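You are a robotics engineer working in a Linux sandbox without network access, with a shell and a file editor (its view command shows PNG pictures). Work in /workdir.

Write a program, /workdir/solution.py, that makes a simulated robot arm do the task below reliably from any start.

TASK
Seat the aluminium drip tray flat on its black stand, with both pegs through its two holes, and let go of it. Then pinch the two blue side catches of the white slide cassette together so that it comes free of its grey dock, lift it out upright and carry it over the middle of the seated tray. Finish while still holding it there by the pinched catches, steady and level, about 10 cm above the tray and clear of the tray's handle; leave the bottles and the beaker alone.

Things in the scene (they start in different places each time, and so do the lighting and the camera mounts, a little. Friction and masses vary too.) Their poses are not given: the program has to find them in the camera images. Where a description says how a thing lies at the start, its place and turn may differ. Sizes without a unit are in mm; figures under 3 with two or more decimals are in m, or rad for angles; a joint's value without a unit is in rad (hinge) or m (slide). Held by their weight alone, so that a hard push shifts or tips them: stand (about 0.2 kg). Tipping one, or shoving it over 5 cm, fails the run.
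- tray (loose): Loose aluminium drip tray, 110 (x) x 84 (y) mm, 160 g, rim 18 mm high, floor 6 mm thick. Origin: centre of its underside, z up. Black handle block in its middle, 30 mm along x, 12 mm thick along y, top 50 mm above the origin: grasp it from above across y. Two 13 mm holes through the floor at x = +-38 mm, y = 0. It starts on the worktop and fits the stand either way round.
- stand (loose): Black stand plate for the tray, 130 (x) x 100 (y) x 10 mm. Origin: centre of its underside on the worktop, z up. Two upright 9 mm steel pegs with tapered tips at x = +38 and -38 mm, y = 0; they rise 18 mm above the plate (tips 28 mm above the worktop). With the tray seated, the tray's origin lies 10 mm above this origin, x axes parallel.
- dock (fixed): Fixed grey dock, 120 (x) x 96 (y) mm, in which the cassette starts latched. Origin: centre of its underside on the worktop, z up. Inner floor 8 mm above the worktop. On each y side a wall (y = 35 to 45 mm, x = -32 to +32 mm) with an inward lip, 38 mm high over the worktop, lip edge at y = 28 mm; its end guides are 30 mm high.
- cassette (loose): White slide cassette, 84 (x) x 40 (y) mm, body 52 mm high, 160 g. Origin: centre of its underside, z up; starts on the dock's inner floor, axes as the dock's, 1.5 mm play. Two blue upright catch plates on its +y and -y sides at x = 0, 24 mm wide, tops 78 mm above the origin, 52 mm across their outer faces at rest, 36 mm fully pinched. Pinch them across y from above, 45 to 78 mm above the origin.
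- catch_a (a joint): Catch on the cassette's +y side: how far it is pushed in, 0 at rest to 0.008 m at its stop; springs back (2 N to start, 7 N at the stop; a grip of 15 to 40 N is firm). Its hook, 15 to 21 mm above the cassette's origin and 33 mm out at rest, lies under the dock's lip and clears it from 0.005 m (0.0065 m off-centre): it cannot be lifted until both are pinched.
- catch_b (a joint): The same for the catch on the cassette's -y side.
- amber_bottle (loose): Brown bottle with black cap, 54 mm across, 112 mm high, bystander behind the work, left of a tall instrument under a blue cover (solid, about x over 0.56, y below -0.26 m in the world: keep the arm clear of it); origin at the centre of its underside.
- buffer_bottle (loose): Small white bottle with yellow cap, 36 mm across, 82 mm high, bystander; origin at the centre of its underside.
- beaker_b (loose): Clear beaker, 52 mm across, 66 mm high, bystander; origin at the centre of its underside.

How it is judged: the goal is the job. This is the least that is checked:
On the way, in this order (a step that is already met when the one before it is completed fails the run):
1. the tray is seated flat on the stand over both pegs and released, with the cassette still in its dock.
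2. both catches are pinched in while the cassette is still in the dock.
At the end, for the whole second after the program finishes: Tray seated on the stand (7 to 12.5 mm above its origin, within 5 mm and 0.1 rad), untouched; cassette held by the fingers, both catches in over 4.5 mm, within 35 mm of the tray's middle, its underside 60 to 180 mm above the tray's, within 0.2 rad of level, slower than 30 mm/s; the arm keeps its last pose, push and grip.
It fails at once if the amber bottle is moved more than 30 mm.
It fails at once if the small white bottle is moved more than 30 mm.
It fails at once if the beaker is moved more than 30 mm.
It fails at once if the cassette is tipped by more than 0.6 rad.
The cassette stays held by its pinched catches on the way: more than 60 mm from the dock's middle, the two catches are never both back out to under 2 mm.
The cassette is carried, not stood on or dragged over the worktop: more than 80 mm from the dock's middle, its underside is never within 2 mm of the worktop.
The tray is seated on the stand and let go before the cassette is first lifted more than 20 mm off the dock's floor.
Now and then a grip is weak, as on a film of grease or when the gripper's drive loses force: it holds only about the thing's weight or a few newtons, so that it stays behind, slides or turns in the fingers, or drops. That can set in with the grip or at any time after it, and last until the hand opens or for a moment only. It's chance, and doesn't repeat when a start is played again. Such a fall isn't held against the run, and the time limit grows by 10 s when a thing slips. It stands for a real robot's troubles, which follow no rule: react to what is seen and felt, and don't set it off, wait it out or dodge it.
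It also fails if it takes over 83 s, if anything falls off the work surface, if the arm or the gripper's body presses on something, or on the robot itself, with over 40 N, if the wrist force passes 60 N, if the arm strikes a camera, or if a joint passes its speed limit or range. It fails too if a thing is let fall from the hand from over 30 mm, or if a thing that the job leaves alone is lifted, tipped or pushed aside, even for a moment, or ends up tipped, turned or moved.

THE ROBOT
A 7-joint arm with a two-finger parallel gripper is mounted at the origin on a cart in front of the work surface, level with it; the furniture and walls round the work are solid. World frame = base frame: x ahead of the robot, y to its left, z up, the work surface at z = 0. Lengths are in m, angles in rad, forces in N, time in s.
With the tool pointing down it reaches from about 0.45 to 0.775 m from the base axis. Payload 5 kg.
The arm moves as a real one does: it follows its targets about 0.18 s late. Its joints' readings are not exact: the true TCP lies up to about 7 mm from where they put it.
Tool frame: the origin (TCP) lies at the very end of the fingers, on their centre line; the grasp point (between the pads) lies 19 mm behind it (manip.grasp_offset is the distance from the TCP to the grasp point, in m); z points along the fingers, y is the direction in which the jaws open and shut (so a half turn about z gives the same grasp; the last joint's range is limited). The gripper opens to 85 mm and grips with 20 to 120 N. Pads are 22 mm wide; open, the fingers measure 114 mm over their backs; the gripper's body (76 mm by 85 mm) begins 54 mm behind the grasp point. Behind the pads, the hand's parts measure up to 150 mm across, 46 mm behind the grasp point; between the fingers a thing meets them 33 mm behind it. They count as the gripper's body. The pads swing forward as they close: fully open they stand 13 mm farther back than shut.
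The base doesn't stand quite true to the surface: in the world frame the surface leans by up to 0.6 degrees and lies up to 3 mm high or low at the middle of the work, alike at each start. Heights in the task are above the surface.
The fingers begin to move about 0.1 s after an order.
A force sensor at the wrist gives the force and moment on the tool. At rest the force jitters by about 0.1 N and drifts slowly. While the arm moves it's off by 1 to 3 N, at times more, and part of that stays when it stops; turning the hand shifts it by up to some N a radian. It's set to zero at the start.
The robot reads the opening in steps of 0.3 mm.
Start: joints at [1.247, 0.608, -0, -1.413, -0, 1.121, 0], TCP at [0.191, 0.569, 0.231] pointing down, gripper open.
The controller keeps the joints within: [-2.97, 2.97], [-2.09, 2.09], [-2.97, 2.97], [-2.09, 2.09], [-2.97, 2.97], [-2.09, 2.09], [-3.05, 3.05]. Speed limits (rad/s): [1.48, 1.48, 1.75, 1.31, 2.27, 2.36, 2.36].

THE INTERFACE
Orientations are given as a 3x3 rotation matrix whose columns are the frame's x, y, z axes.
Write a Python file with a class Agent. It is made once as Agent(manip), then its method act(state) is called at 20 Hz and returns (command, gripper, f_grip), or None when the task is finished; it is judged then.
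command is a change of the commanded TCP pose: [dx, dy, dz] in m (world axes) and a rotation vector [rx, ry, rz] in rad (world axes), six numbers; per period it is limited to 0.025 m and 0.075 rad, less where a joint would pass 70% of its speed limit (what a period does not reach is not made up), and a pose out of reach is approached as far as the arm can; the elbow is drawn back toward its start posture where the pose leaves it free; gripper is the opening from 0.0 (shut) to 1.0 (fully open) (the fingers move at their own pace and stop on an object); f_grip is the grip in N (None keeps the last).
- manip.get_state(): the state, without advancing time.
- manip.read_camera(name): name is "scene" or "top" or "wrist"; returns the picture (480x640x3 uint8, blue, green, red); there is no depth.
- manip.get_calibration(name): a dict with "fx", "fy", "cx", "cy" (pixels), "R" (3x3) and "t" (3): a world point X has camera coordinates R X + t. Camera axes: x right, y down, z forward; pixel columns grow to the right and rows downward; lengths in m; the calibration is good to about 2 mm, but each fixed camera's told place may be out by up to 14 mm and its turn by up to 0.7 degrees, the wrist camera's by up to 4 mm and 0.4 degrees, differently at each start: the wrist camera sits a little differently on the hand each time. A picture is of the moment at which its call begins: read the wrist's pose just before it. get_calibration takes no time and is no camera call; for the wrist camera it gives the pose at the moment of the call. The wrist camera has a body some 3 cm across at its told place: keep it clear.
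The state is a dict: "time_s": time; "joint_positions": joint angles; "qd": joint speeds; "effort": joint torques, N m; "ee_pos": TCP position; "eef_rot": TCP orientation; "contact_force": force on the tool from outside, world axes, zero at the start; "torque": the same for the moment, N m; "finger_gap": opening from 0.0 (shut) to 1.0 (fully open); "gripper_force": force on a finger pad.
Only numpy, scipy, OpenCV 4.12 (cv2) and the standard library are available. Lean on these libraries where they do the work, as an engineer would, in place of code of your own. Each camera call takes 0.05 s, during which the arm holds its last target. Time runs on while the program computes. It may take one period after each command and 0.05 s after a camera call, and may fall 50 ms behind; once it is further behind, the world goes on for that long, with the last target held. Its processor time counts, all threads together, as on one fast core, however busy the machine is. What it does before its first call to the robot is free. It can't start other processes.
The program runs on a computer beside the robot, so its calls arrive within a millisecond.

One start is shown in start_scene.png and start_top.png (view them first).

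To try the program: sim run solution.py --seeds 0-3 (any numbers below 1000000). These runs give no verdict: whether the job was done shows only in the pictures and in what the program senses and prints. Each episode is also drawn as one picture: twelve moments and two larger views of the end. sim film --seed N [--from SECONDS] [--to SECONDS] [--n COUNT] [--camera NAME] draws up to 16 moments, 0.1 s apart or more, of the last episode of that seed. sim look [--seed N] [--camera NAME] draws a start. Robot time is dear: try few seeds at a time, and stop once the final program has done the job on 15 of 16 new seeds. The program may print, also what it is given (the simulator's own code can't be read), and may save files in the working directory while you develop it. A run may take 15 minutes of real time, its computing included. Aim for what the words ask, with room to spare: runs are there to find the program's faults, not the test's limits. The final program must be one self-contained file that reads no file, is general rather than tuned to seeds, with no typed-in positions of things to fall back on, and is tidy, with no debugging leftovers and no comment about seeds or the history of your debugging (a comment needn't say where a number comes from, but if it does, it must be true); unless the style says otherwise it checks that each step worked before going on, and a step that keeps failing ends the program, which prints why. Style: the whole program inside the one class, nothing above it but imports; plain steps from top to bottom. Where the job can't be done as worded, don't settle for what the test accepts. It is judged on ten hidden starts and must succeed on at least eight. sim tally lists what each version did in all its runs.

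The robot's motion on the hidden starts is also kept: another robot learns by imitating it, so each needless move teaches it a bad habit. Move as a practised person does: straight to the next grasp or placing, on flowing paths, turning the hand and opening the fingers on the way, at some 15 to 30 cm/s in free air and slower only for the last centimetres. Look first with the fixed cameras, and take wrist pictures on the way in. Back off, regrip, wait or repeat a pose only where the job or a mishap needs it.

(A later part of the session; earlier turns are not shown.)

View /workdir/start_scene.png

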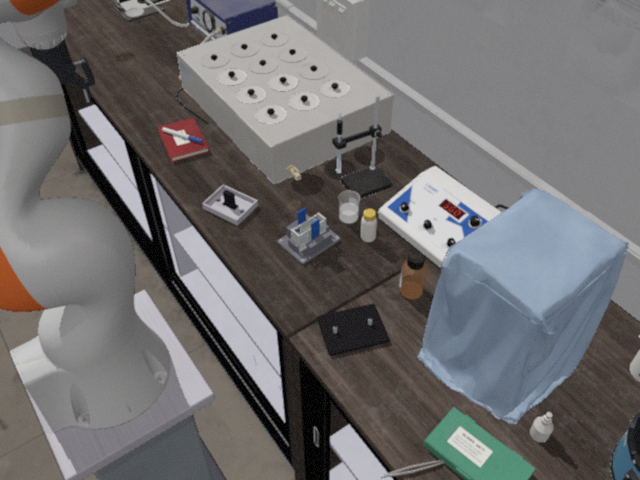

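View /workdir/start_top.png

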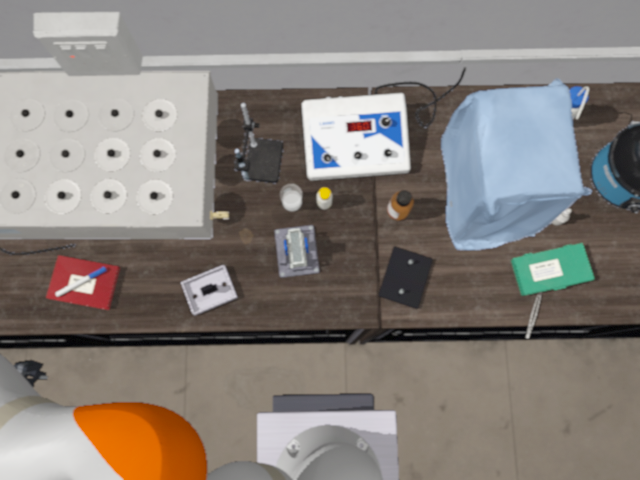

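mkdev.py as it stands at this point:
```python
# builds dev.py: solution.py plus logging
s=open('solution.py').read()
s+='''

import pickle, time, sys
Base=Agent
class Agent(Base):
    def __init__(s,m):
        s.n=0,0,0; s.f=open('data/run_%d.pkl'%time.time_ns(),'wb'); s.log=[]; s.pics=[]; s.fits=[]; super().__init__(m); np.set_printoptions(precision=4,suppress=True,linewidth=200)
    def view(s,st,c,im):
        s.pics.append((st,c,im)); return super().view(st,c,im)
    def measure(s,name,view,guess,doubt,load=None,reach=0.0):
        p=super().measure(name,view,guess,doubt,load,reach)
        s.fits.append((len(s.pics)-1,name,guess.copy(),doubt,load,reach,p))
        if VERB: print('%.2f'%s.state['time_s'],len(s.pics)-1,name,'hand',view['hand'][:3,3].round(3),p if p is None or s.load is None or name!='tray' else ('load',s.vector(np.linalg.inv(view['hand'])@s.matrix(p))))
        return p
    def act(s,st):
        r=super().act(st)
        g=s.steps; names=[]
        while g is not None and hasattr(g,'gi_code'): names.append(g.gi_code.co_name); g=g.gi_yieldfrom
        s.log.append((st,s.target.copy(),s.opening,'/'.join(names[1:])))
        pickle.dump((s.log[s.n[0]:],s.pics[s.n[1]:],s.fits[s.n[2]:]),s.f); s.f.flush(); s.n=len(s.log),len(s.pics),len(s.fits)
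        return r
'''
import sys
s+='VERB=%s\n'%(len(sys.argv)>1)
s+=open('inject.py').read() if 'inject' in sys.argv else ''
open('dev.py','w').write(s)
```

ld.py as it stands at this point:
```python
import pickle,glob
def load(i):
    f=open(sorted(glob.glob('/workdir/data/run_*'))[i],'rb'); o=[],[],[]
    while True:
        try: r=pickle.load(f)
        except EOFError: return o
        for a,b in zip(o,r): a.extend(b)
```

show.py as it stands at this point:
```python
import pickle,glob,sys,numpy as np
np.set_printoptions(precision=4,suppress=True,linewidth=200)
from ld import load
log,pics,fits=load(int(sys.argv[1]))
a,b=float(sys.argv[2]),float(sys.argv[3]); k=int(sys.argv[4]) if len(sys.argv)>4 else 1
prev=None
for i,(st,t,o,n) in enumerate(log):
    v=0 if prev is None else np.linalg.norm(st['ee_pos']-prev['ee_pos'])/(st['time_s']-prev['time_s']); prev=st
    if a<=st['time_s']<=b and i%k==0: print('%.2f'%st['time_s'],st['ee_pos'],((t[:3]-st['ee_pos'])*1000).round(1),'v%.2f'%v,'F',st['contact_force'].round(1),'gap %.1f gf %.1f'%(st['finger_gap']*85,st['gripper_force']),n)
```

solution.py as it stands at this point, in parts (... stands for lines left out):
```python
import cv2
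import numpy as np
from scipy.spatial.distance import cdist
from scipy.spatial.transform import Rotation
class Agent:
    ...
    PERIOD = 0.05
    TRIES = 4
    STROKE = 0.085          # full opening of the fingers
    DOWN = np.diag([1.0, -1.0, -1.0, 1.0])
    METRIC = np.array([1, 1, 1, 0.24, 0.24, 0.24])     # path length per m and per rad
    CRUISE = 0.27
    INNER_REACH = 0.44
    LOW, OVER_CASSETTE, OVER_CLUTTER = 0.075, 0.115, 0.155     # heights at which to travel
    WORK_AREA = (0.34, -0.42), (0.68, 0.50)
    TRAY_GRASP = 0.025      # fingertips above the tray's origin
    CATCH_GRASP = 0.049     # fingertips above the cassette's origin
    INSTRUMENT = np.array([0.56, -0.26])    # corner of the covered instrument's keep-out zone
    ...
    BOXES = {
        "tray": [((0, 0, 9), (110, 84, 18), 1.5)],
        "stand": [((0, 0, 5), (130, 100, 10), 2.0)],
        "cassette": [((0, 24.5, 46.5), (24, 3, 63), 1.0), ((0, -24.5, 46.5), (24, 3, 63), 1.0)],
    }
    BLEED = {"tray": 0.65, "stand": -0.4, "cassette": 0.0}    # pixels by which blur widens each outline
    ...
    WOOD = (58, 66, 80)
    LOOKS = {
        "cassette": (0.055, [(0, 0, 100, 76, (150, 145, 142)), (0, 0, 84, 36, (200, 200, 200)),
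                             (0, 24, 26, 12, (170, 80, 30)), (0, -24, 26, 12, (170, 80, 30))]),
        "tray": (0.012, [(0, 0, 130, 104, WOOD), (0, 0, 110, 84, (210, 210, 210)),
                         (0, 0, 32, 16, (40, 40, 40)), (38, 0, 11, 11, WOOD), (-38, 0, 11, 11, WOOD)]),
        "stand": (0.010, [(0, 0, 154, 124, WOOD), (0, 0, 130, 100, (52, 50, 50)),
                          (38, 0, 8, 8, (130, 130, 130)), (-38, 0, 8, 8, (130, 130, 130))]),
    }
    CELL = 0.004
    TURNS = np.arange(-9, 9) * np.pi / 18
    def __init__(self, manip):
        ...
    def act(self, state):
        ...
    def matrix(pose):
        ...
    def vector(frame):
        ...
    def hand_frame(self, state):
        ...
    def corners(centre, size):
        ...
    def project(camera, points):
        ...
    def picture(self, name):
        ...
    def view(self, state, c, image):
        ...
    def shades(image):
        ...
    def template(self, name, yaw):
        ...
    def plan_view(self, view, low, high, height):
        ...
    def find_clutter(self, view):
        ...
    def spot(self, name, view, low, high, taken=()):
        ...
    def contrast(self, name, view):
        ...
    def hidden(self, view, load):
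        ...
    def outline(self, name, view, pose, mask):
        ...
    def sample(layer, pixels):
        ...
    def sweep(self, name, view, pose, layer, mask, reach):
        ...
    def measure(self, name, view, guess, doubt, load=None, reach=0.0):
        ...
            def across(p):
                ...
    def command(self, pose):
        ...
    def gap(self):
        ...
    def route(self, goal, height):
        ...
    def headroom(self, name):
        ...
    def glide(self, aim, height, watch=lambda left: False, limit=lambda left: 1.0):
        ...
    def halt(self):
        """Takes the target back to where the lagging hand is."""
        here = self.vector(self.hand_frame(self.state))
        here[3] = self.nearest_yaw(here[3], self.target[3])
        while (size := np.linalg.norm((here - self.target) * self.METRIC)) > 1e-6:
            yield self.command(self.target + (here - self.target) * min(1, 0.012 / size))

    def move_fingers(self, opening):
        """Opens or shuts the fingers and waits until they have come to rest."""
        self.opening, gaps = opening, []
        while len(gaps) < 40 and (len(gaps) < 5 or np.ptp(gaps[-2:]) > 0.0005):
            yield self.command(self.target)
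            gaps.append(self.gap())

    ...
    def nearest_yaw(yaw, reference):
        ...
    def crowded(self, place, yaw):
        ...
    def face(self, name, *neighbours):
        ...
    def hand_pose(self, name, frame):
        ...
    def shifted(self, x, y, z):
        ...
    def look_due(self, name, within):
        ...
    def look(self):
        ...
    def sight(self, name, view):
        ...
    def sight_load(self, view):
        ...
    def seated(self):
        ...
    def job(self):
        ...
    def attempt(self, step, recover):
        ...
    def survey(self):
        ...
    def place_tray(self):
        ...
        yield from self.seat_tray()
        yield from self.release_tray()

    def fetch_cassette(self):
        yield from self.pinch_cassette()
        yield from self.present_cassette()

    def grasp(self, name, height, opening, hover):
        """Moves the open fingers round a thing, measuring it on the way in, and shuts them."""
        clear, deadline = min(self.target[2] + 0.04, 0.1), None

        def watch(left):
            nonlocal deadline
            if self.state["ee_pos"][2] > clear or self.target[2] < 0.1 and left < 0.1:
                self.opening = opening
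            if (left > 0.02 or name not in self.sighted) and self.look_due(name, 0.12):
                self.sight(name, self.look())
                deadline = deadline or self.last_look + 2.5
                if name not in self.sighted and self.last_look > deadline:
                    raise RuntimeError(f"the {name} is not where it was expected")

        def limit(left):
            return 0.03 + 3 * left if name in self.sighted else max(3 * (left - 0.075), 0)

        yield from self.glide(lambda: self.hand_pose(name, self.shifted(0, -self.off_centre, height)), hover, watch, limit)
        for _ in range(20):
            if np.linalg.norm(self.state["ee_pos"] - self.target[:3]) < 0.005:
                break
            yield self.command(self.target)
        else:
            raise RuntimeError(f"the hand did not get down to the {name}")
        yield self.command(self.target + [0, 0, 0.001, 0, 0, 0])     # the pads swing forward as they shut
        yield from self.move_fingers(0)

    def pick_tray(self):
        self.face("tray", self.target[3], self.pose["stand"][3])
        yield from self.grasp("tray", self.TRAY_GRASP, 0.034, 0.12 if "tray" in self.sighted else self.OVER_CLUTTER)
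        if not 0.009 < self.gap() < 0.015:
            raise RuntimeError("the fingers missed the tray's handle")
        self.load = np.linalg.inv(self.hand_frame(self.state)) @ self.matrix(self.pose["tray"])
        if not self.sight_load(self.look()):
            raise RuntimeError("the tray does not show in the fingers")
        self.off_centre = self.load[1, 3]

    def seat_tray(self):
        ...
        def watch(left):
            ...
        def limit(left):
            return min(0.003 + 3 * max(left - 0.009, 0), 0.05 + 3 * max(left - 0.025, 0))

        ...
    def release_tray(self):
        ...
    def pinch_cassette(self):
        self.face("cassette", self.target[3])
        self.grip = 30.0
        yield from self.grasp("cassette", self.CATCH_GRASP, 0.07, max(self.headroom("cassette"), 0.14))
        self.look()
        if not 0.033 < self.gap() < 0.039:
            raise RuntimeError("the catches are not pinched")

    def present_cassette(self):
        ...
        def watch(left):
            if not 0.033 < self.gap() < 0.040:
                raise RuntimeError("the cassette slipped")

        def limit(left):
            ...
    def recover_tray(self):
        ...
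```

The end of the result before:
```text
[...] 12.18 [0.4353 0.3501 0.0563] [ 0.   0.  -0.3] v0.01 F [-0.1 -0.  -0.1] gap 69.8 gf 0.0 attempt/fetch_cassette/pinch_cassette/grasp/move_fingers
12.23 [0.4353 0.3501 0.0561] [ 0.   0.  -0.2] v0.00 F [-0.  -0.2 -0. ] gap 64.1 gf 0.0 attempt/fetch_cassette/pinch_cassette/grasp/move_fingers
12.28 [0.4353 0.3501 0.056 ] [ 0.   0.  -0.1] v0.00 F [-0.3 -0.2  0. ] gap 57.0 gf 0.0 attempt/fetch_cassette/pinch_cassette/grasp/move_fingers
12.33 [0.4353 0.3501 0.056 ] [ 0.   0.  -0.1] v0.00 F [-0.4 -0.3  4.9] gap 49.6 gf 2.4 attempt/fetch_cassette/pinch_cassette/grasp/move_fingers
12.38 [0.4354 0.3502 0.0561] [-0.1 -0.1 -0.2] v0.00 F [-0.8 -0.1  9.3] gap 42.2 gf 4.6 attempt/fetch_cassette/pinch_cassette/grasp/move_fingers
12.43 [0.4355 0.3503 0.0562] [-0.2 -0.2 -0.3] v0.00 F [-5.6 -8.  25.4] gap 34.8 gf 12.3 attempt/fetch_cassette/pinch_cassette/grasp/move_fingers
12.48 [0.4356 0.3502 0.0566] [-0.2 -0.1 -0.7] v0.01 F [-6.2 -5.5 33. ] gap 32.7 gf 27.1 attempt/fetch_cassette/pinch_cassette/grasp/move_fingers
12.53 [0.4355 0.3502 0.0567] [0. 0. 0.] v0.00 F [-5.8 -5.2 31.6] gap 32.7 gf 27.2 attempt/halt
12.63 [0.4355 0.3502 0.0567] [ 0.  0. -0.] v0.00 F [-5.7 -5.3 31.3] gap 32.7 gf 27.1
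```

```bash
cd /workdir; python3 - <<'E'
s=open('solution.py').read()
def rep(a,b,n=1):
    global s
    assert s.count(a)==n,a
    s=s.replace(a,b)
rep('0.033 < self.gap()','0.030 < self.gap()',2)
rep('''    def move_fingers(self, opening):
        """Opens or shuts the fingers and waits until they have come to rest."""''','''    def move_fingers(self, opening, swing=0.0):
        """Opens or shuts the fingers until they rest; the hand rises by the pads' forward swing."""''')
rep('''            yield self.command(self.target)
            gaps.append''','''            yield self.command(self.target + [0, 0, swing * (len(gaps) == 1), 0, 0, 0])
            gaps.append''')
rep('''        yield self.command(self.target + [0, 0, 0.001, 0, 0, 0])     # the pads swing forward as they shut
        yield from self.move_fingers(0)
''','')
rep(', measuring it on the way in, and shuts them.',', measuring it on the way in.')
rep('def grasp(','def reach_for('); rep('self.grasp(','self.reach_for(',2)
rep('''        if not 0.009 < self.gap()''','''        yield from self.move_fingers(0, swing=0.001)
        if not 0.009 < self.gap()''')
rep('''0.14))
        self.look()''','''0.14))
        yield from self.move_fingers(0, swing=0.004)
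        self.look()''')
rep('min(0.003 + 3 * max(left - 0.009, 0)','min(0.004 + 4 * max(left - 0.008, 0)')
open('solution.py','w').write(s)
E
python3 mkdev.py v; for s in 1 3 6 13; do sim run dev.py --seeds $s; done; python3 - <<'E'
from ld import load
import cv2,numpy as np
rows=[]
for i in range(-4,0):
    log,pics,fits=load(i); k=[f[0] for f in fits if f[1]=='stand'][-1]
    rows.append(np.hstack([pics[j][2] for j in (k,-2,-1)]))
cv2.imwrite('m.png',np.vstack(rows))
E
```

View /workdir/m.png

```text
seed 1: ran (15.48 s, 0.18 s of it while the program computed)
  peaks (forces smoothed over 0.04 s; joint_speed as a share of its limit): {'wrist_N': 27.36, 'joint_speed': 0.36}
  printed:
    seat [-0.1705  0.437   0.      0.8727  0.      0.    ]
    1.63 1 tray hand [0.358 0.353 0.178] [ 0.4372  0.2502  0.0012  0.7714 -0.     -0.0001]
    1.98 2 tray hand [0.408 0.289 0.159] [ 0.4381  0.2498  0.0005  0.7691 -0.     -0.0001]
    2.38 3 tray hand [0.437 0.251 0.09 ] [ 0.4392  0.2503  0.002   0.7668  0.0001 -0.0001]
    3.33 4 tray hand [0.439 0.25  0.028] ('load', array([ 0.0005,  0.0028, -0.0257,  0.0011,  0.0094,  0.    ]))
    5.38 5 tray hand [ 0.49  -0.037  0.18 ] ('load', array([ 0.0006,  0.0028, -0.0258,  0.0007,  0.0024,  0.    ]))
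    5.38 5 stand hand [ 0.49  -0.037  0.18 ] [ 0.5347 -0.2167  0.0023 -0.0951 -0.      0.0001]
    5.78 6 tray hand [ 0.513 -0.129  0.181] ('load', array([ 0.0006,  0.0029, -0.0259,  0.0012, -0.0001,  0.    ]))
    5.78 6 stand hand [ 0.513 -0.129  0.181] [ 0.5357 -0.2158  0.0032 -0.0948 -0.      0.    ]
    6.13 7 tray hand [ 0.532 -0.203  0.163] ('load', array([ 0.0005,  0.0029, -0.0259, -0.0001,  0.0031,  0.    ]))
    6.13 7 stand hand [ 0.532 -0.203  0.163] [ 0.5366 -0.2155  0.0043 -0.0934 -0.      0.    ]
    6.53 8 tray hand [ 0.536 -0.218  0.093] ('load', array([ 0.0005,  0.0029, -0.0259, -0.0005,  0.0054,  0.    ]))
    6.53 8 stand hand [ 0.536 -0.218  0.093] [ 0.5368 -0.2164  0.0049 -0.0935 -0.0001  0.    ]
    contact [0.     0.     0.0114 0.     0.     0.    ]
    8.58 9 tray hand [ 0.536 -0.219  0.042] ('load', array([ 0.0005,  0.0027, -0.0257, -0.0004,  0.0046,  0.    ]))
    seat [ 0.0001 -0.0002  0.0114  0.0002 -0.001  -0.    ]
    8.93 10 tray hand [ 0.536 -0.219  0.043] [ 0.5369 -0.2164  0.0164 -0.0934 -0.001   0.    ]
    seat [ 0.0001  0.0001  0.0114  0.0001 -0.001  -0.    ]
    10.08 11 cassette hand [ 0.516 -0.121  0.155] [ 0.5008 -0.0189  0.0086  0.4451  0.0002  0.0001]
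    10.48 12 cassette hand [ 0.506 -0.052  0.15 ] [ 0.5004 -0.0209  0.0086  0.4458  0.0004  0.    ]
    Done: the tray is seated and the cassette is held over it.
seed 1 drawn, picture: /workdir/pics/film_8_1.png
1 run
seed 3: ran (16.89 s, 0.19 s of it while the program computed)
  peaks (forces smoothed over 0.04 s; joint_speed as a share of its limit): {'wrist_N': 29.36, 'joint_speed': 0.34}
  printed:
    seat [-0.1837  0.5163  0.      1.7453  0.      0.    ]
    1.74 1 tray hand [0.388 0.324 0.176] [ 0.4601  0.2499  0.0035  1.4212  0.     -0.    ]
    2.14 2 tray hand [0.443 0.267 0.151] [0.4612 0.2497 0.0039 1.4214 0.0001 0.    ]
    2.54 3 tray hand [0.461 0.25  0.078] [0.4622 0.2492 0.0035 1.4223 0.0001 0.0001]
    3.39 4 tray hand [0.462 0.249 0.029] ('load', array([-0.0002,  0.0001, -0.0261,  0.0016,  0.0048,  0.0002]))
    6.09 5 tray hand [ 0.458 -0.152  0.18 ] ('load', array([-0.0002,  0.0001, -0.0264, -0.0019,  0.0022,  0.0003]))
    6.09 5 stand hand [ 0.458 -0.152  0.18 ] [ 0.4597 -0.2999  0.0034 -0.3484  0.0001  0.0002]
    6.49 6 tray hand [ 0.46  -0.216  0.183] ('load', array([-0.0002,  0.0001, -0.0264, -0.002 ,  0.0034,  0.0004]))
    6.49 6 stand hand [ 0.46  -0.216  0.183] [ 0.4607 -0.2993  0.0044 -0.3474  0.0001  0.0002]
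    6.84 7 tray hand [ 0.461 -0.275  0.174] ('load', array([-0.0002,  0.0001, -0.0265, -0.0021,  0.0069,  0.0004]))
    6.84 7 stand hand [ 0.461 -0.275  0.174] [ 0.4616 -0.299   0.0052 -0.3474  0.      0.0001]
    7.24 8 tray hand [ 0.462 -0.299  0.106] ('load', array([-0.0002,  0.0001, -0.0263, -0.001 ,  0.0079,  0.0005]))
    7.24 8 stand hand [ 0.462 -0.299  0.106] [ 0.4615 -0.2998  0.006  -0.3468  0.      0.0001]
    contact [ 0.      0.      0.0121  0.     -0.      0.    ]
    9.19 9 tray hand [ 0.462 -0.3    0.044] ('load', array([-0.0001, -0.0001, -0.026 , -0.0008,  0.0047,  0.0005]))
    seat [ 0.0002 -0.0002  0.0122  0.0002 -0.0034  0.    ]
    9.54 10 tray hand [ 0.461 -0.3    0.045] [ 0.4615 -0.2998  0.0182 -0.3474 -0.0034  0.0002]
    seat [ 0.      0.      0.0122 -0.0007 -0.0034  0.    ]
    11.09 11 cassette hand [ 0.451 -0.083  0.155] [ 0.4471  0.0405  0.0097  0.0788  0.0001 -0.    ]
    11.44 12 cassette hand [ 0.448 -0.003  0.147] [ 0.4466  0.0387  0.0093  0.0777  0.     -0.    ]
    Done: the tray is seated and the cassette is held over it.
seed 3 drawn, picture: /workdir/pics/film_9_3.png
1 run
seed 6: ran (18.42 s, 0.22 s of it while the program computed)
  peaks (forces smoothed over 0.04 s; joint_speed as a share of its limit): {'wrist_N': 30.05, 'joint_speed': 0.38}
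  printed:
    seat [ 0.2076 -0.2558  0.     -0.1745  0.      0.    ]
    3.02 1 tray hand [0.524 0.106 0.167] [ 0.5895  0.0243  0.0059 -0.4357 -0.0001  0.    ]
    3.42 2 tray hand [0.572 0.046 0.153] [ 0.5901  0.0244  0.007  -0.4354 -0.      0.0001]
    3.82 3 tray hand [0.59  0.025 0.086] [ 0.5903  0.0237  0.0068 -0.4358 -0.      0.0001]
    4.72 4 tray hand [0.59  0.024 0.033] ('load', array([ 0.0005, -0.0011, -0.026 ,  0.001 , -0.0005,  0.    ]))
    6.17 5 tray hand [0.508 0.167 0.18 ] ('load', array([ 0.0005, -0.0011, -0.0262,  0.0023, -0.0055,  0.    ]))
    6.17 5 stand hand [0.508 0.167 0.18 ] [ 0.4323  0.3189  0.0006 -0.1721 -0.     -0.    ]
    6.52 6 tray hand [0.471 0.246 0.18 ] ('load', array([ 0.0005, -0.0011, -0.0262,  0.0019, -0.0053,  0.    ]))
    6.52 6 stand hand [0.471 0.246 0.18 ] [ 0.4323  0.3175  0.0001 -0.174  -0.     -0.    ]
    6.92 7 tray hand [0.436 0.313 0.142] ('load', array([ 0.0005, -0.0011, -0.0262,  0.001 , -0.0061,  0.    ]))
    6.92 7 stand hand [0.436 0.313 0.142] [ 0.4329  0.316   0.0003 -0.1754 -0.     -0.    ]
    7.27 8 tray hand [0.433 0.317 0.084] ('load', array([ 0.0005, -0.0011, -0.0261,  0.0014, -0.0015,  0.    ]))
    7.27 8 stand hand [0.433 0.317 0.084] [ 0.4334  0.3152  0.0014 -0.1757 -0.     -0.    ]
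    contact [ 0.      0.      0.0128 -0.     -0.      0.    ]
    8.92 9 tray hand [0.433 0.316 0.04 ] ('load', array([ 0.0004, -0.0011, -0.0259,  0.0012,  0.0023,  0.    ]))
    seat [-0.0001 -0.      0.013  -0.0003  0.0039 -0.0001]
    9.27 10 tray hand [0.433 0.316 0.041] [ 0.4334  0.3152  0.0145 -0.1768  0.0038 -0.0001]
    seat [-0.     -0.      0.0131 -0.0011  0.0039 -0.0001]
    11.72 11 cassette hand [ 0.43  -0.153  0.155] [ 0.4269 -0.2617  0.0121 -0.1261  0.0001 -0.0001]
    12.07 12 cassette hand [ 0.429 -0.229  0.149] [ 0.4279 -0.2605  0.0129 -0.1291 -0.0001 -0.0001]
    Done: the tray is seated and the cassette is held over it.
seed 6 drawn, picture: /workdir/pics/film_10_6.png
1 run
seed 13: ran (15.89 s, 0.19 s of it while the program computed)
  peaks (forces smoothed over 0.04 s; joint_speed as a share of its limit): {'wrist_N': 30.17, 'joint_speed': 0.38}
  printed:
    seat [-0.1516  0.1665  0.      0.6981  0.      0.    ]
    1.54 1 tray hand [0.369 0.468 0.183] [ 0.4591  0.4019  0.0039  0.2532 -0.     -0.0001]
    1.94 2 tray hand [0.424 0.428 0.166] [ 0.4596  0.4016  0.0035  0.2533  0.     -0.0001]
    2.34 3 tray hand [0.458 0.403 0.106] [ 0.4598  0.4014  0.0034  0.2529  0.0001 -0.0001]
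    3.34 4 tray hand [0.46  0.401 0.029] ('load', array([ 0.0001, -0.0021, -0.0263, -0.0015, -0.002 , -0.    ]))
    4.44 5 tray hand [0.475 0.35  0.177] ('load', array([ 0.0001, -0.0021, -0.0265, -0.0013,  0.0015, -0.0001]))
    4.44 5 stand hand [0.475 0.35  0.177] [ 0.508   0.1802  0.0018 -0.5064 -0.0001  0.0003]
    4.84 6 tray hand [0.486 0.274 0.181] ('load', array([ 0.0001, -0.0021, -0.0265, -0.0006,  0.0027, -0.0001]))
    4.84 6 stand hand [0.486 0.274 0.181] [ 0.5085  0.1806  0.0018 -0.5064 -0.0001  0.0003]
    5.24 7 tray hand [0.503 0.205 0.171] ('load', array([ 0.0001, -0.0021, -0.0265, -0.0009, -0.0015, -0.0001]))
    5.24 7 stand hand [0.503 0.205 0.171] [ 0.5087  0.181   0.0026 -0.5042 -0.0002  0.0002]
    5.59 8 tray hand [0.51  0.184 0.112] ('load', array([ 0.0001, -0.0021, -0.0264, -0.001 , -0.0012, -0.0001]))
    5.59 8 stand hand [0.51  0.184 0.112] [ 0.5089  0.1809  0.003  -0.5036 -0.0002  0.0002]
    contact [-0.    -0.     0.011  0.     0.    -0.   ]
    7.84 9 tray hand [0.51  0.183 0.04 ] ('load', array([ 0.0003, -0.0021, -0.0263, -0.0022, -0.0046, -0.0001]))
    seat [ 0.0002 -0.      0.011  -0.0011 -0.0034  0.    ]
    8.19 10 tray hand [0.51  0.183 0.041] [ 0.5088  0.1809  0.014  -0.5037 -0.0035  0.0003]
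    seat [ 0.     -0.      0.011  -0.0002 -0.0034  0.    ]
    10.09 11 cassette hand [ 0.455 -0.145  0.14 ] [ 0.4247 -0.259   0.0134 -0.2516 -0.     -0.    ]
    10.44 12 cassette hand [ 0.438 -0.22   0.135] [ 0.4256 -0.2588  0.013  -0.2473 -0.0003 -0.    ]
    Done: the tray is seated and the cassette is held over it.
seed 13 drawn, picture: /workdir/pics/film_11_13.png
1 run
```

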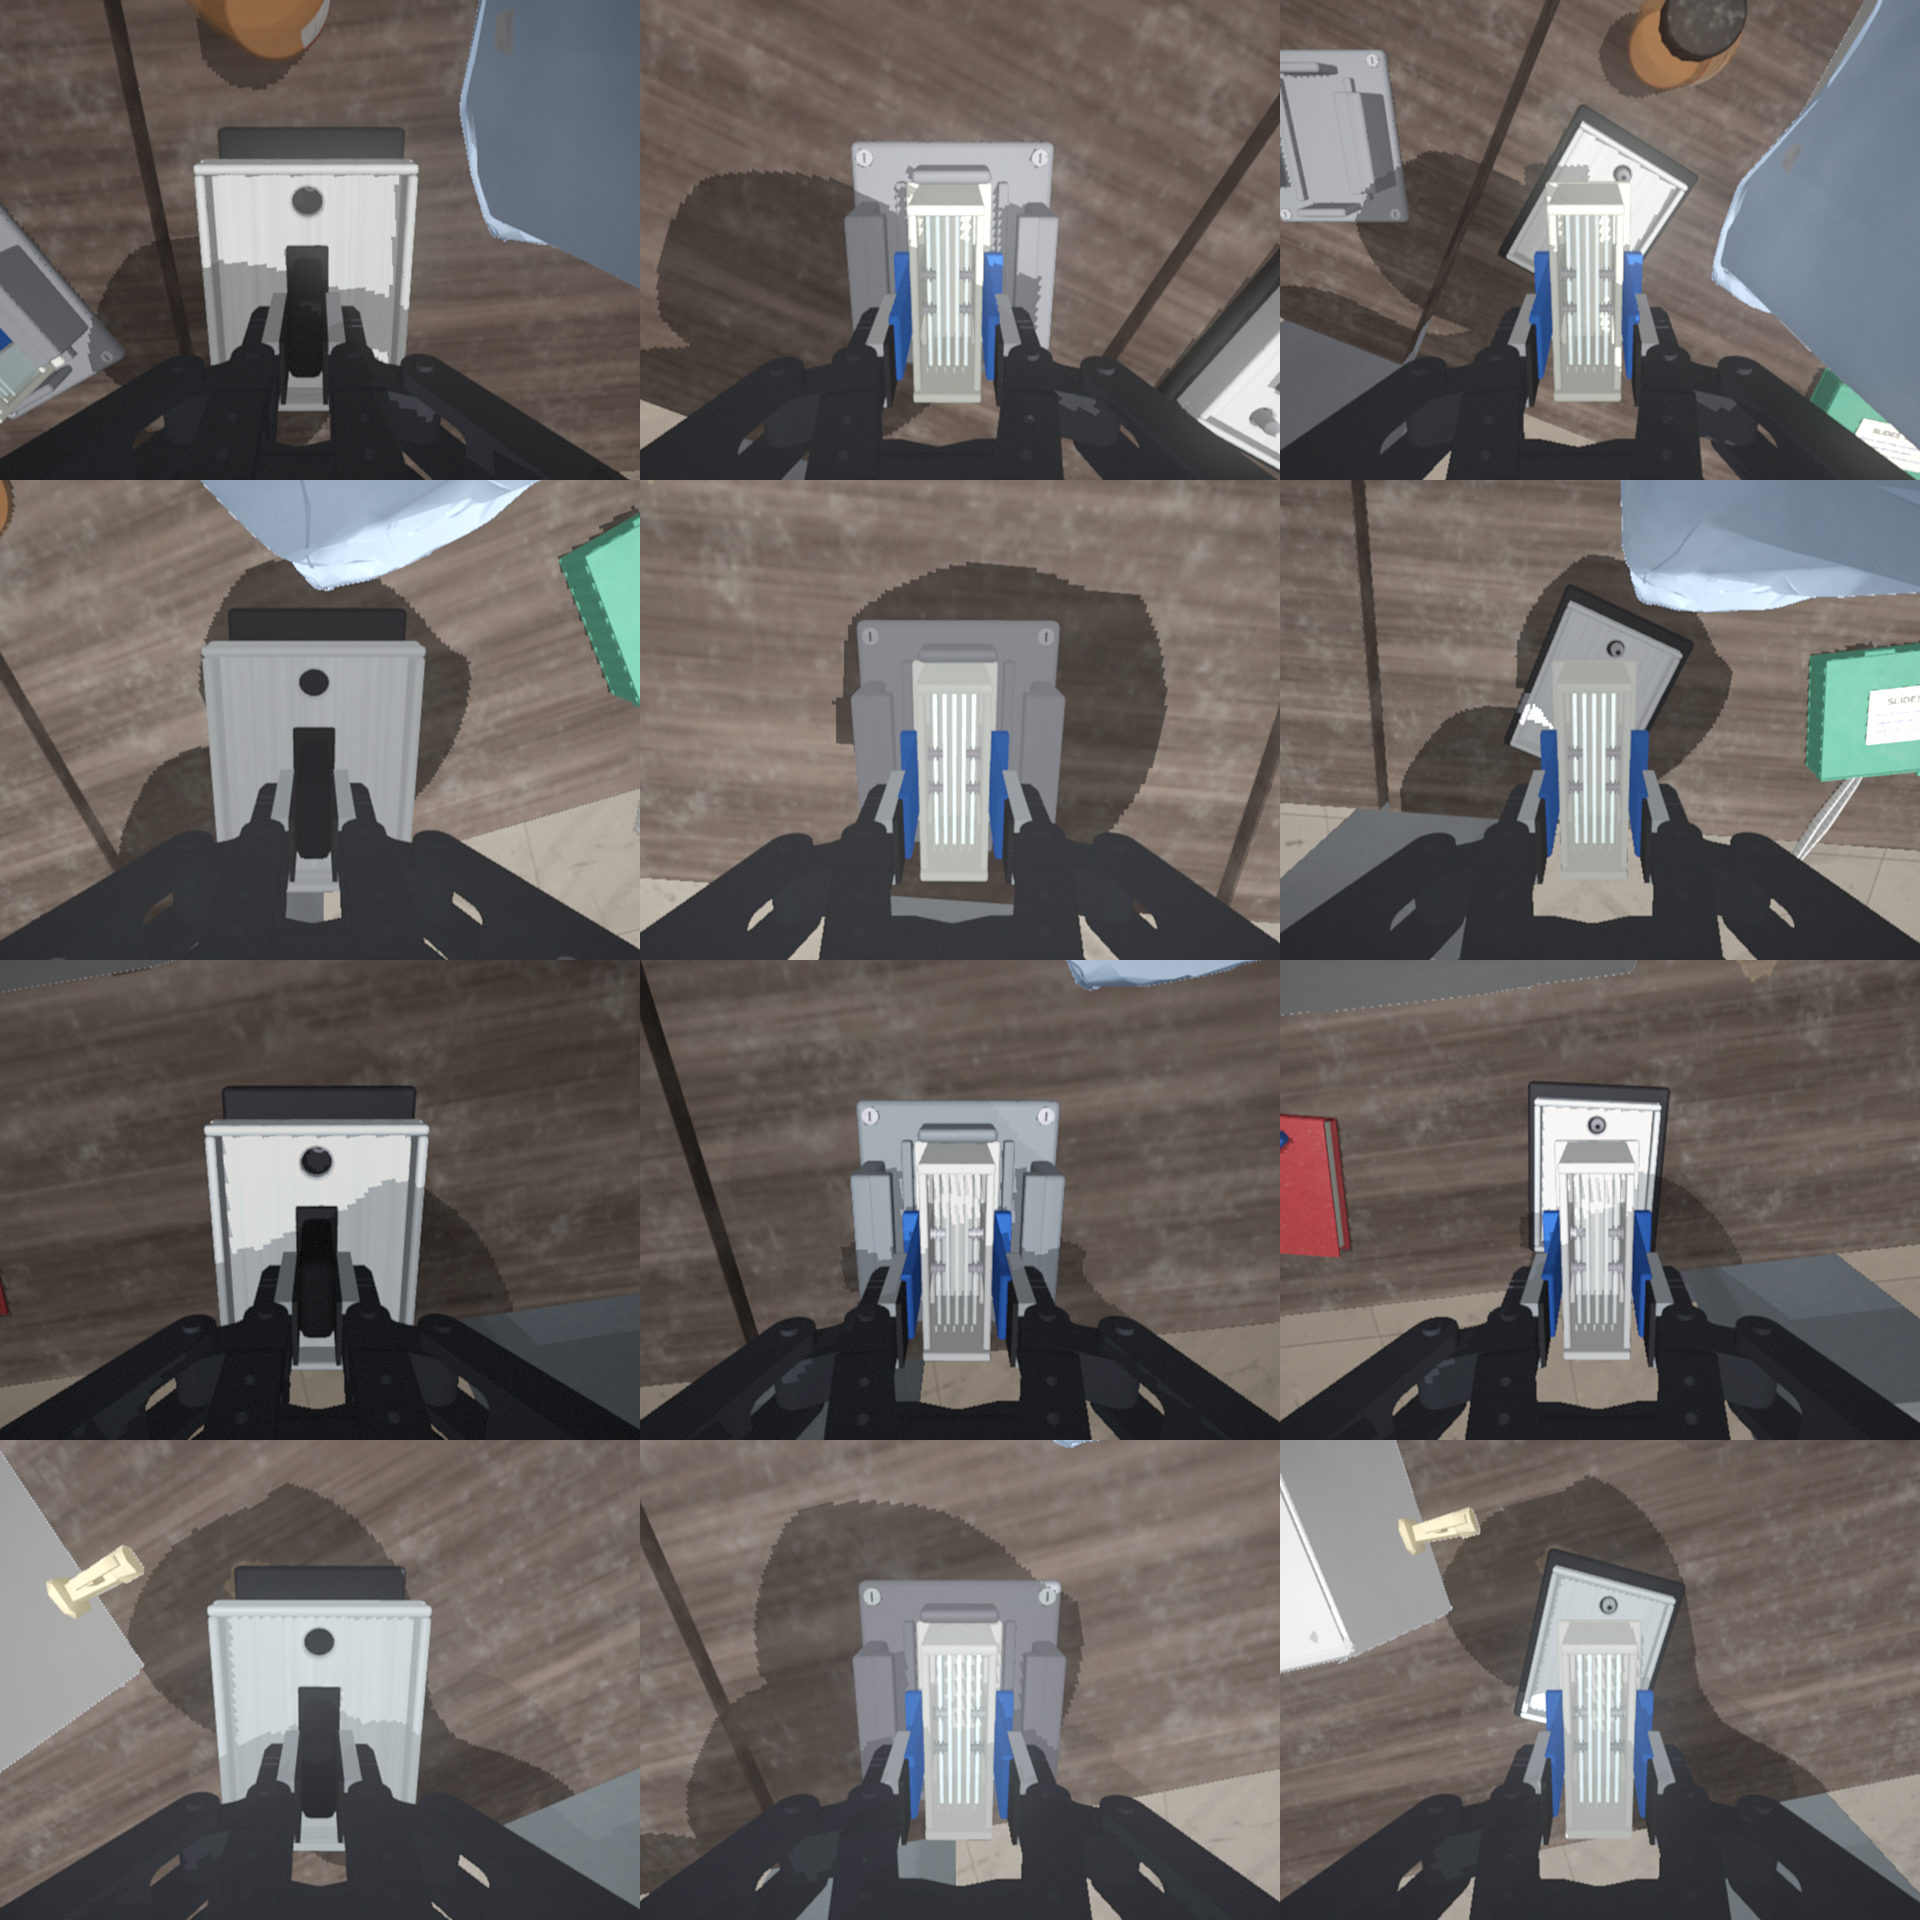

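```bash
cd /workdir; for i in -4 -2; do python3 show.py $i 0 30 | awk '{s=$0; sub(/.*F \[/,"",s); sub(/\].*/,"",s); split(s,a," "); if (a[1]^2+a[2]^2+a[3]^2>20) print}'; echo; done; python3 show.py -1 11.2 13
```

```text
8.48 [ 0.5359 -0.2192  0.0422] [0. 0. 0.] v0.00 F [-1.2  1.1  4.3] gap 11.5 gf 27.2 attempt/place_tray/seat_tray/halt
8.53 [ 0.5359 -0.2192  0.0421] [-0.1  0.   0.8] v0.00 F [-1.8  1.6  8.1] gap 11.5 gf 27.8 attempt/place_tray/seat_tray
8.58 [ 0.536  -0.2192  0.0421] [-0.1  0.   0.8] v0.00 F [-1.9  1.2  7.3] gap 11.5 gf 27.7 attempt/place_tray/release_tray/move_fingers
11.58 [ 0.5018 -0.0235  0.061 ] [-0.1  0.   0.7] v0.01 F [-0.9 -0.4  8.3] gap 42.2 gf 4.6 attempt/fetch_cassette/pinch_cassette/move_fingers
11.63 [ 0.5019 -0.0235  0.0614] [-0.2  0.   0.3] v0.01 F [-1.5 -2.2 16.9] gap 34.8 gf 10.4 attempt/fetch_cassette/pinch_cassette/move_fingers
11.68 [ 0.502  -0.0236  0.0619] [-0.4  0.1 -0.3] v0.01 F [-5.  -1.  27.4] gap 32.1 gf 27.7 attempt/fetch_cassette/pinch_cassette/move_fingers
11.73 [ 0.502  -0.0236  0.062 ] [-0.3  0.1  1.6] v0.00 F [-3.8 -0.9 22.5] gap 32.1 gf 27.9 attempt/fetch_cassette/present_cassette/glide
11.83 [ 0.502  -0.0236  0.0621] [-0.3  0.1  3.9] v0.00 F [-3.1 -0.9 20.1] gap 31.7 gf 28.1 attempt/fetch_cassette/present_cassette/glide
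11.88 [ 0.5019 -0.0236  0.0623] [-0.3  0.1  6.3] v0.00 F [-1.4 -1.   9.3] gap 31.4 gf 28.9 attempt/fetch_cassette/present_cassette/glide

8.82 [0.4332 0.3164 0.0403] [0. 0. 0.] v0.00 F [-1.3 -1.6  9.7] gap 11.5 gf 28.3 attempt/place_tray/seat_tray/halt
8.87 [0.4332 0.3164 0.0403] [-0.  -0.   0.7] v0.00 F [-2.9 -2.7 17. ] gap 11.5 gf 29.4 attempt/place_tray/seat_tray
8.92 [0.4332 0.3164 0.0403] [-0.  -0.   0.7] v0.00 F [-2.4 -2.4 13.7] gap 11.5 gf 29.0 attempt/place_tray/release_tray/move_fingers
13.07 [ 0.4281 -0.2594  0.0647] [0.  0.  1.2] v0.01 F [ 0.1 -1.2  4.7] gap 49.6 gf 2.4 attempt/fetch_cassette/pinch_cassette/move_fingers
13.12 [ 0.4282 -0.2595  0.0653] [-0.1  0.1  0.6] v0.01 F [-0.4 -0.5  9.1] gap 42.2 gf 4.6 attempt/fetch_cassette/pinch_cassette/move_fingers
13.17 [ 0.4283 -0.2595  0.0657] [-0.2  0.1  0.2] v0.01 F [-1.6 -1.3 18.4] gap 34.8 gf 10.2 attempt/fetch_cassette/pinch_cassette/move_fingers
13.22 [ 0.4284 -0.2597  0.0663] [-0.3  0.3 -0.3] v0.01 F [-4.5  1.4 30.6] gap 32.1 gf 27.5 attempt/fetch_cassette/pinch_cassette/move_fingers
13.27 [ 0.4284 -0.2597  0.0663] [-0.3  0.3  1.6] v0.00 F [-3.7  0.6 25.6] gap 31.7 gf 27.7 attempt/fetch_cassette/present_cassette/glide
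13.37 [ 0.4283 -0.2597  0.0664] [-0.2  0.3  3.8] v0.00 F [-3.1  0.  23.3] gap 31.7 gf 27.8 attempt/fetch_cassette/present_cassette/glide
13.42 [ 0.4283 -0.2596  0.0666] [-0.2  0.2  6.2] v0.00 F [-1.9 -1.  12.3] gap 31.4 gf 28.7 attempt/fetch_cassette/present_cassette/glide

11.24 [ 0.4261 -0.2568  0.0636] [ 0.  -0.   2.3] v0.02 F [ 0.8  0.5 -0.7] gap 69.8 gf 0.0 attempt/fetch_cassette/pinch_cassette/move_fingers
11.29 [ 0.426  -0.2567  0.0635] [ 0.1 -0.1  2.5] v0.00 F [ 0.6  0.6 -0.8] gap 64.1 gf 0.0 attempt/fetch_cassette/pinch_cassette/move_fingers
11.34 [ 0.4261 -0.2568  0.0641] [ 0.1 -0.   1.8] v0.01 F [0.7 0.3 0.1] gap 57.0 gf 0.0 attempt/fetch_cassette/pinch_cassette/move_fingers
11.39 [ 0.4261 -0.2568  0.0648] [0.  0.  1.2] v0.01 F [0.5 0.3 4.7] gap 49.6 gf 2.4 attempt/fetch_cassette/pinch_cassette/move_fingers
11.44 [ 0.4262 -0.2569  0.0653] [-0.1  0.1  0.6] v0.01 F [0.1 0.7 9. ] gap 42.2 gf 4.6 attempt/fetch_cassette/pinch_cassette/move_fingers
11.49 [ 0.4263 -0.2569  0.0657] [-0.2  0.1  0.2] v0.01 F [-1.3  0.3 18.2] gap 34.8 gf 10.2 attempt/fetch_cassette/pinch_cassette/move_fingers
11.54 [ 0.4265 -0.2571  0.0663] [-0.3  0.3 -0.3] v0.01 F [-4.3  2.4 30.6] gap 32.1 gf 27.5 attempt/fetch_cassette/pinch_cassette/move_fingers
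11.59 [ 0.4264 -0.257   0.0664] [-0.3  0.2  1.6] v0.00 F [-3.4  1.7 25.8] gap 31.7 gf 27.6 attempt/fetch_cassette/present_cassette/glide
11.69 [ 0.4264 -0.257   0.0664] [-0.3  0.2  3.8] v0.00 F [-2.8  1.4 23.4] gap 31.7 gf 27.8 attempt/fetch_cassette/present_cassette/glide
11.74 [ 0.4264 -0.257   0.0667] [-0.2  0.2  6.2] v0.00 F [-1.5  0.4 12.5] gap 31.4 gf 28.7 attempt/fetch_cassette/present_cassette/glide
11.79 [ 0.4262 -0.2569  0.0673] [-0.1  0.1  8.7] v0.01 F [ 0.4  0.5 -2. ] gap 30.7 gf 29.9 attempt/fetch_cassette/present_cassette/glide
11.84 [ 0.4261 -0.2568  0.0685] [ 0.  -0.  10.9] v0.02 F [ 0.5  0.5 -2.1] gap 30.7 gf 29.9 attempt/fetch_cassette/present_cassette/glide
11.89 [ 0.4261 -0.2568  0.0704] [ 0.1 -0.  13.1] v0.04 F [ 0.9  0.1 -2.1] gap 30.7 gf 29.9 attempt/fetch_cassette/present_cassette/glide
11.94 [ 0.4261 -0.2568  0.0728] [ 0.1 -0.  15.3] v0.05 F [ 1.1  0.2 -1.7] gap 30.7 gf 29.9 attempt/fetch_cassette/present_cassette/glide
11.99 [ 0.4261 -0.2568  0.0756] [ 0.1 -0.  17.8] v0.06 F [ 1.1 -0.1 -2.3] gap 30.7 gf 29.9 attempt/fetch_cassette/present_cassette/glide
12.04 [ 0.4261 -0.2568  0.079 ] [ 0.1  0.1 20.5] v0.07 F [ 0.5 -0.2 -2.5] gap 30.7 gf 29.9 attempt/fetch_cassette/present_cassette/glide
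12.09 [ 0.4261 -0.2568  0.0829] [ 0.4  1.8 23.4] v0.08 F [ 0.3  0.1 -2.2] gap 30.7 gf 29.9 attempt/fetch_cassette/present_cassette/glide
12.14 [ 0.4261 -0.2568  0.0874] [ 1.2  6.  25.6] v0.09 F [ 0.7  0.2 -2. ] gap 30.7 gf 29.9 attempt/fetch_cassette/present_cassette/glide
12.19 [ 0.4262 -0.2565  0.0926] [ 2.4 12.6 26.2] v0.10 F [ 0.6 -0.2 -1.5] gap 30.7 gf 29.9 attempt/fetch_cassette/present_cassette/glide
12.24 [ 0.4264 -0.2555  0.0983] [ 3.8 20.2 25.2] v0.12 F [ 0.  -0.7 -1.5] gap 30.7 gf 29.9 attempt/fetch_cassette/present_cassette/glide
12.29 [ 0.4269 -0.2531  0.1043] [ 5.1 27.5 22.8] v0.13 F [-0.2 -1.2 -0.8] gap 30.7 gf 29.9 attempt/fetch_cassette/present_cassette/glide
12.34 [ 0.4277 -0.2489  0.1101] [ 6.3 34.  19.8] v0.14 F [-0.1 -1.  -1.5] gap 30.7 gf 29.9 attempt/fetch_cassette/present_cassette/glide
12.39 [ 0.429  -0.243   0.1155] [ 7.2 39.3 16.6] v0.16 F [-0.1 -1.2 -0.4] gap 30.7 gf 29.9 attempt/fetch_cassette/present_cassette/glide
12.44 [ 0.4305 -0.2356  0.1202] [ 7.9 43.5 13.5] v0.18 F [ 0.4 -0.5 -1. ] gap 30.7 gf 29.9 attempt/fetch_cassette/present_cassette/glide
12.49 [ 0.4322 -0.2268  0.1242] [ 8.4 46.7 10.8] v0.19 F [ 1.  -0.3 -0.4] gap 30.7 gf 29.9 attempt/fetch_cassette/present_cassette/glide
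12.54 [ 0.4341 -0.2171  0.1274] [ 8.8 49.   8.5] v0.21 F [ 0.3 -0.5 -0.4] gap 30.7 gf 29.9 attempt/fetch_cassette/present_cassette/glide
12.59 [ 0.4362 -0.2066  0.13  ] [ 9.  50.8  6.9] v0.22 F [ 0.3 -0.  -1.6] gap 30.7 gf 29.9 attempt/fetch_cassette/present_cassette/glide
12.64 [ 0.4383 -0.1956  0.132 ] [ 9.2 52.1  5.8] v0.23 F [ 0.6  0.  -1.1] gap 30.7 gf 29.9 attempt/fetch_cassette/present_cassette/glide
12.69 [ 0.4405 -0.1841  0.1336] [ 9.4 53.1  5.2] v0.24 F [ 0.2 -0.1 -0.7] gap 30.7 gf 29.9 attempt/fetch_cassette/present_cassette/glide
12.74 [ 0.4428 -0.1723  0.135 ] [ 9.5 54.   4.8] v0.24 F [ 0.4  0.6 -1. ] gap 30.7 gf 29.9 attempt/fetch_cassette/present_cassette/glide
12.79 [ 0.4451 -0.1603  0.1361] [ 9.7 54.8  4.6] v0.25 F [ 0.8  0.8 -1.7] gap 30.7 gf 29.9 attempt/fetch_cassette/present_cassette/glide
12.84 [ 0.4474 -0.1481  0.1372] [ 9.8 55.5  4.5] v0.25 F [ 1.3  1.1 -1.2] gap 30.7 gf 29.9 attempt/fetch_cassette/present_cassette/glide
12.89 [ 0.4498 -0.1357  0.1383] [ 9.9 56.2  4.5] v0.25 F [ 0.9  0.2 -1.6] gap 30.7 gf 29.9 attempt/fetch_cassette/present_cassette/glide
12.94 [ 0.4522 -0.1231  0.1393] [10.  56.9  4.5] v0.26 F [ 1.   1.  -0.6] gap 30.7 gf 29.9 attempt/fetch_cassette/present_cassette/glide
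12.99 [ 0.4546 -0.1104  0.1404] [10.  57.4  4.5] v0.26 F [ 0.6  1.1 -1. ] gap 30.7 gf 29.9 attempt/fetch_cassette/present_cassette/glide
```

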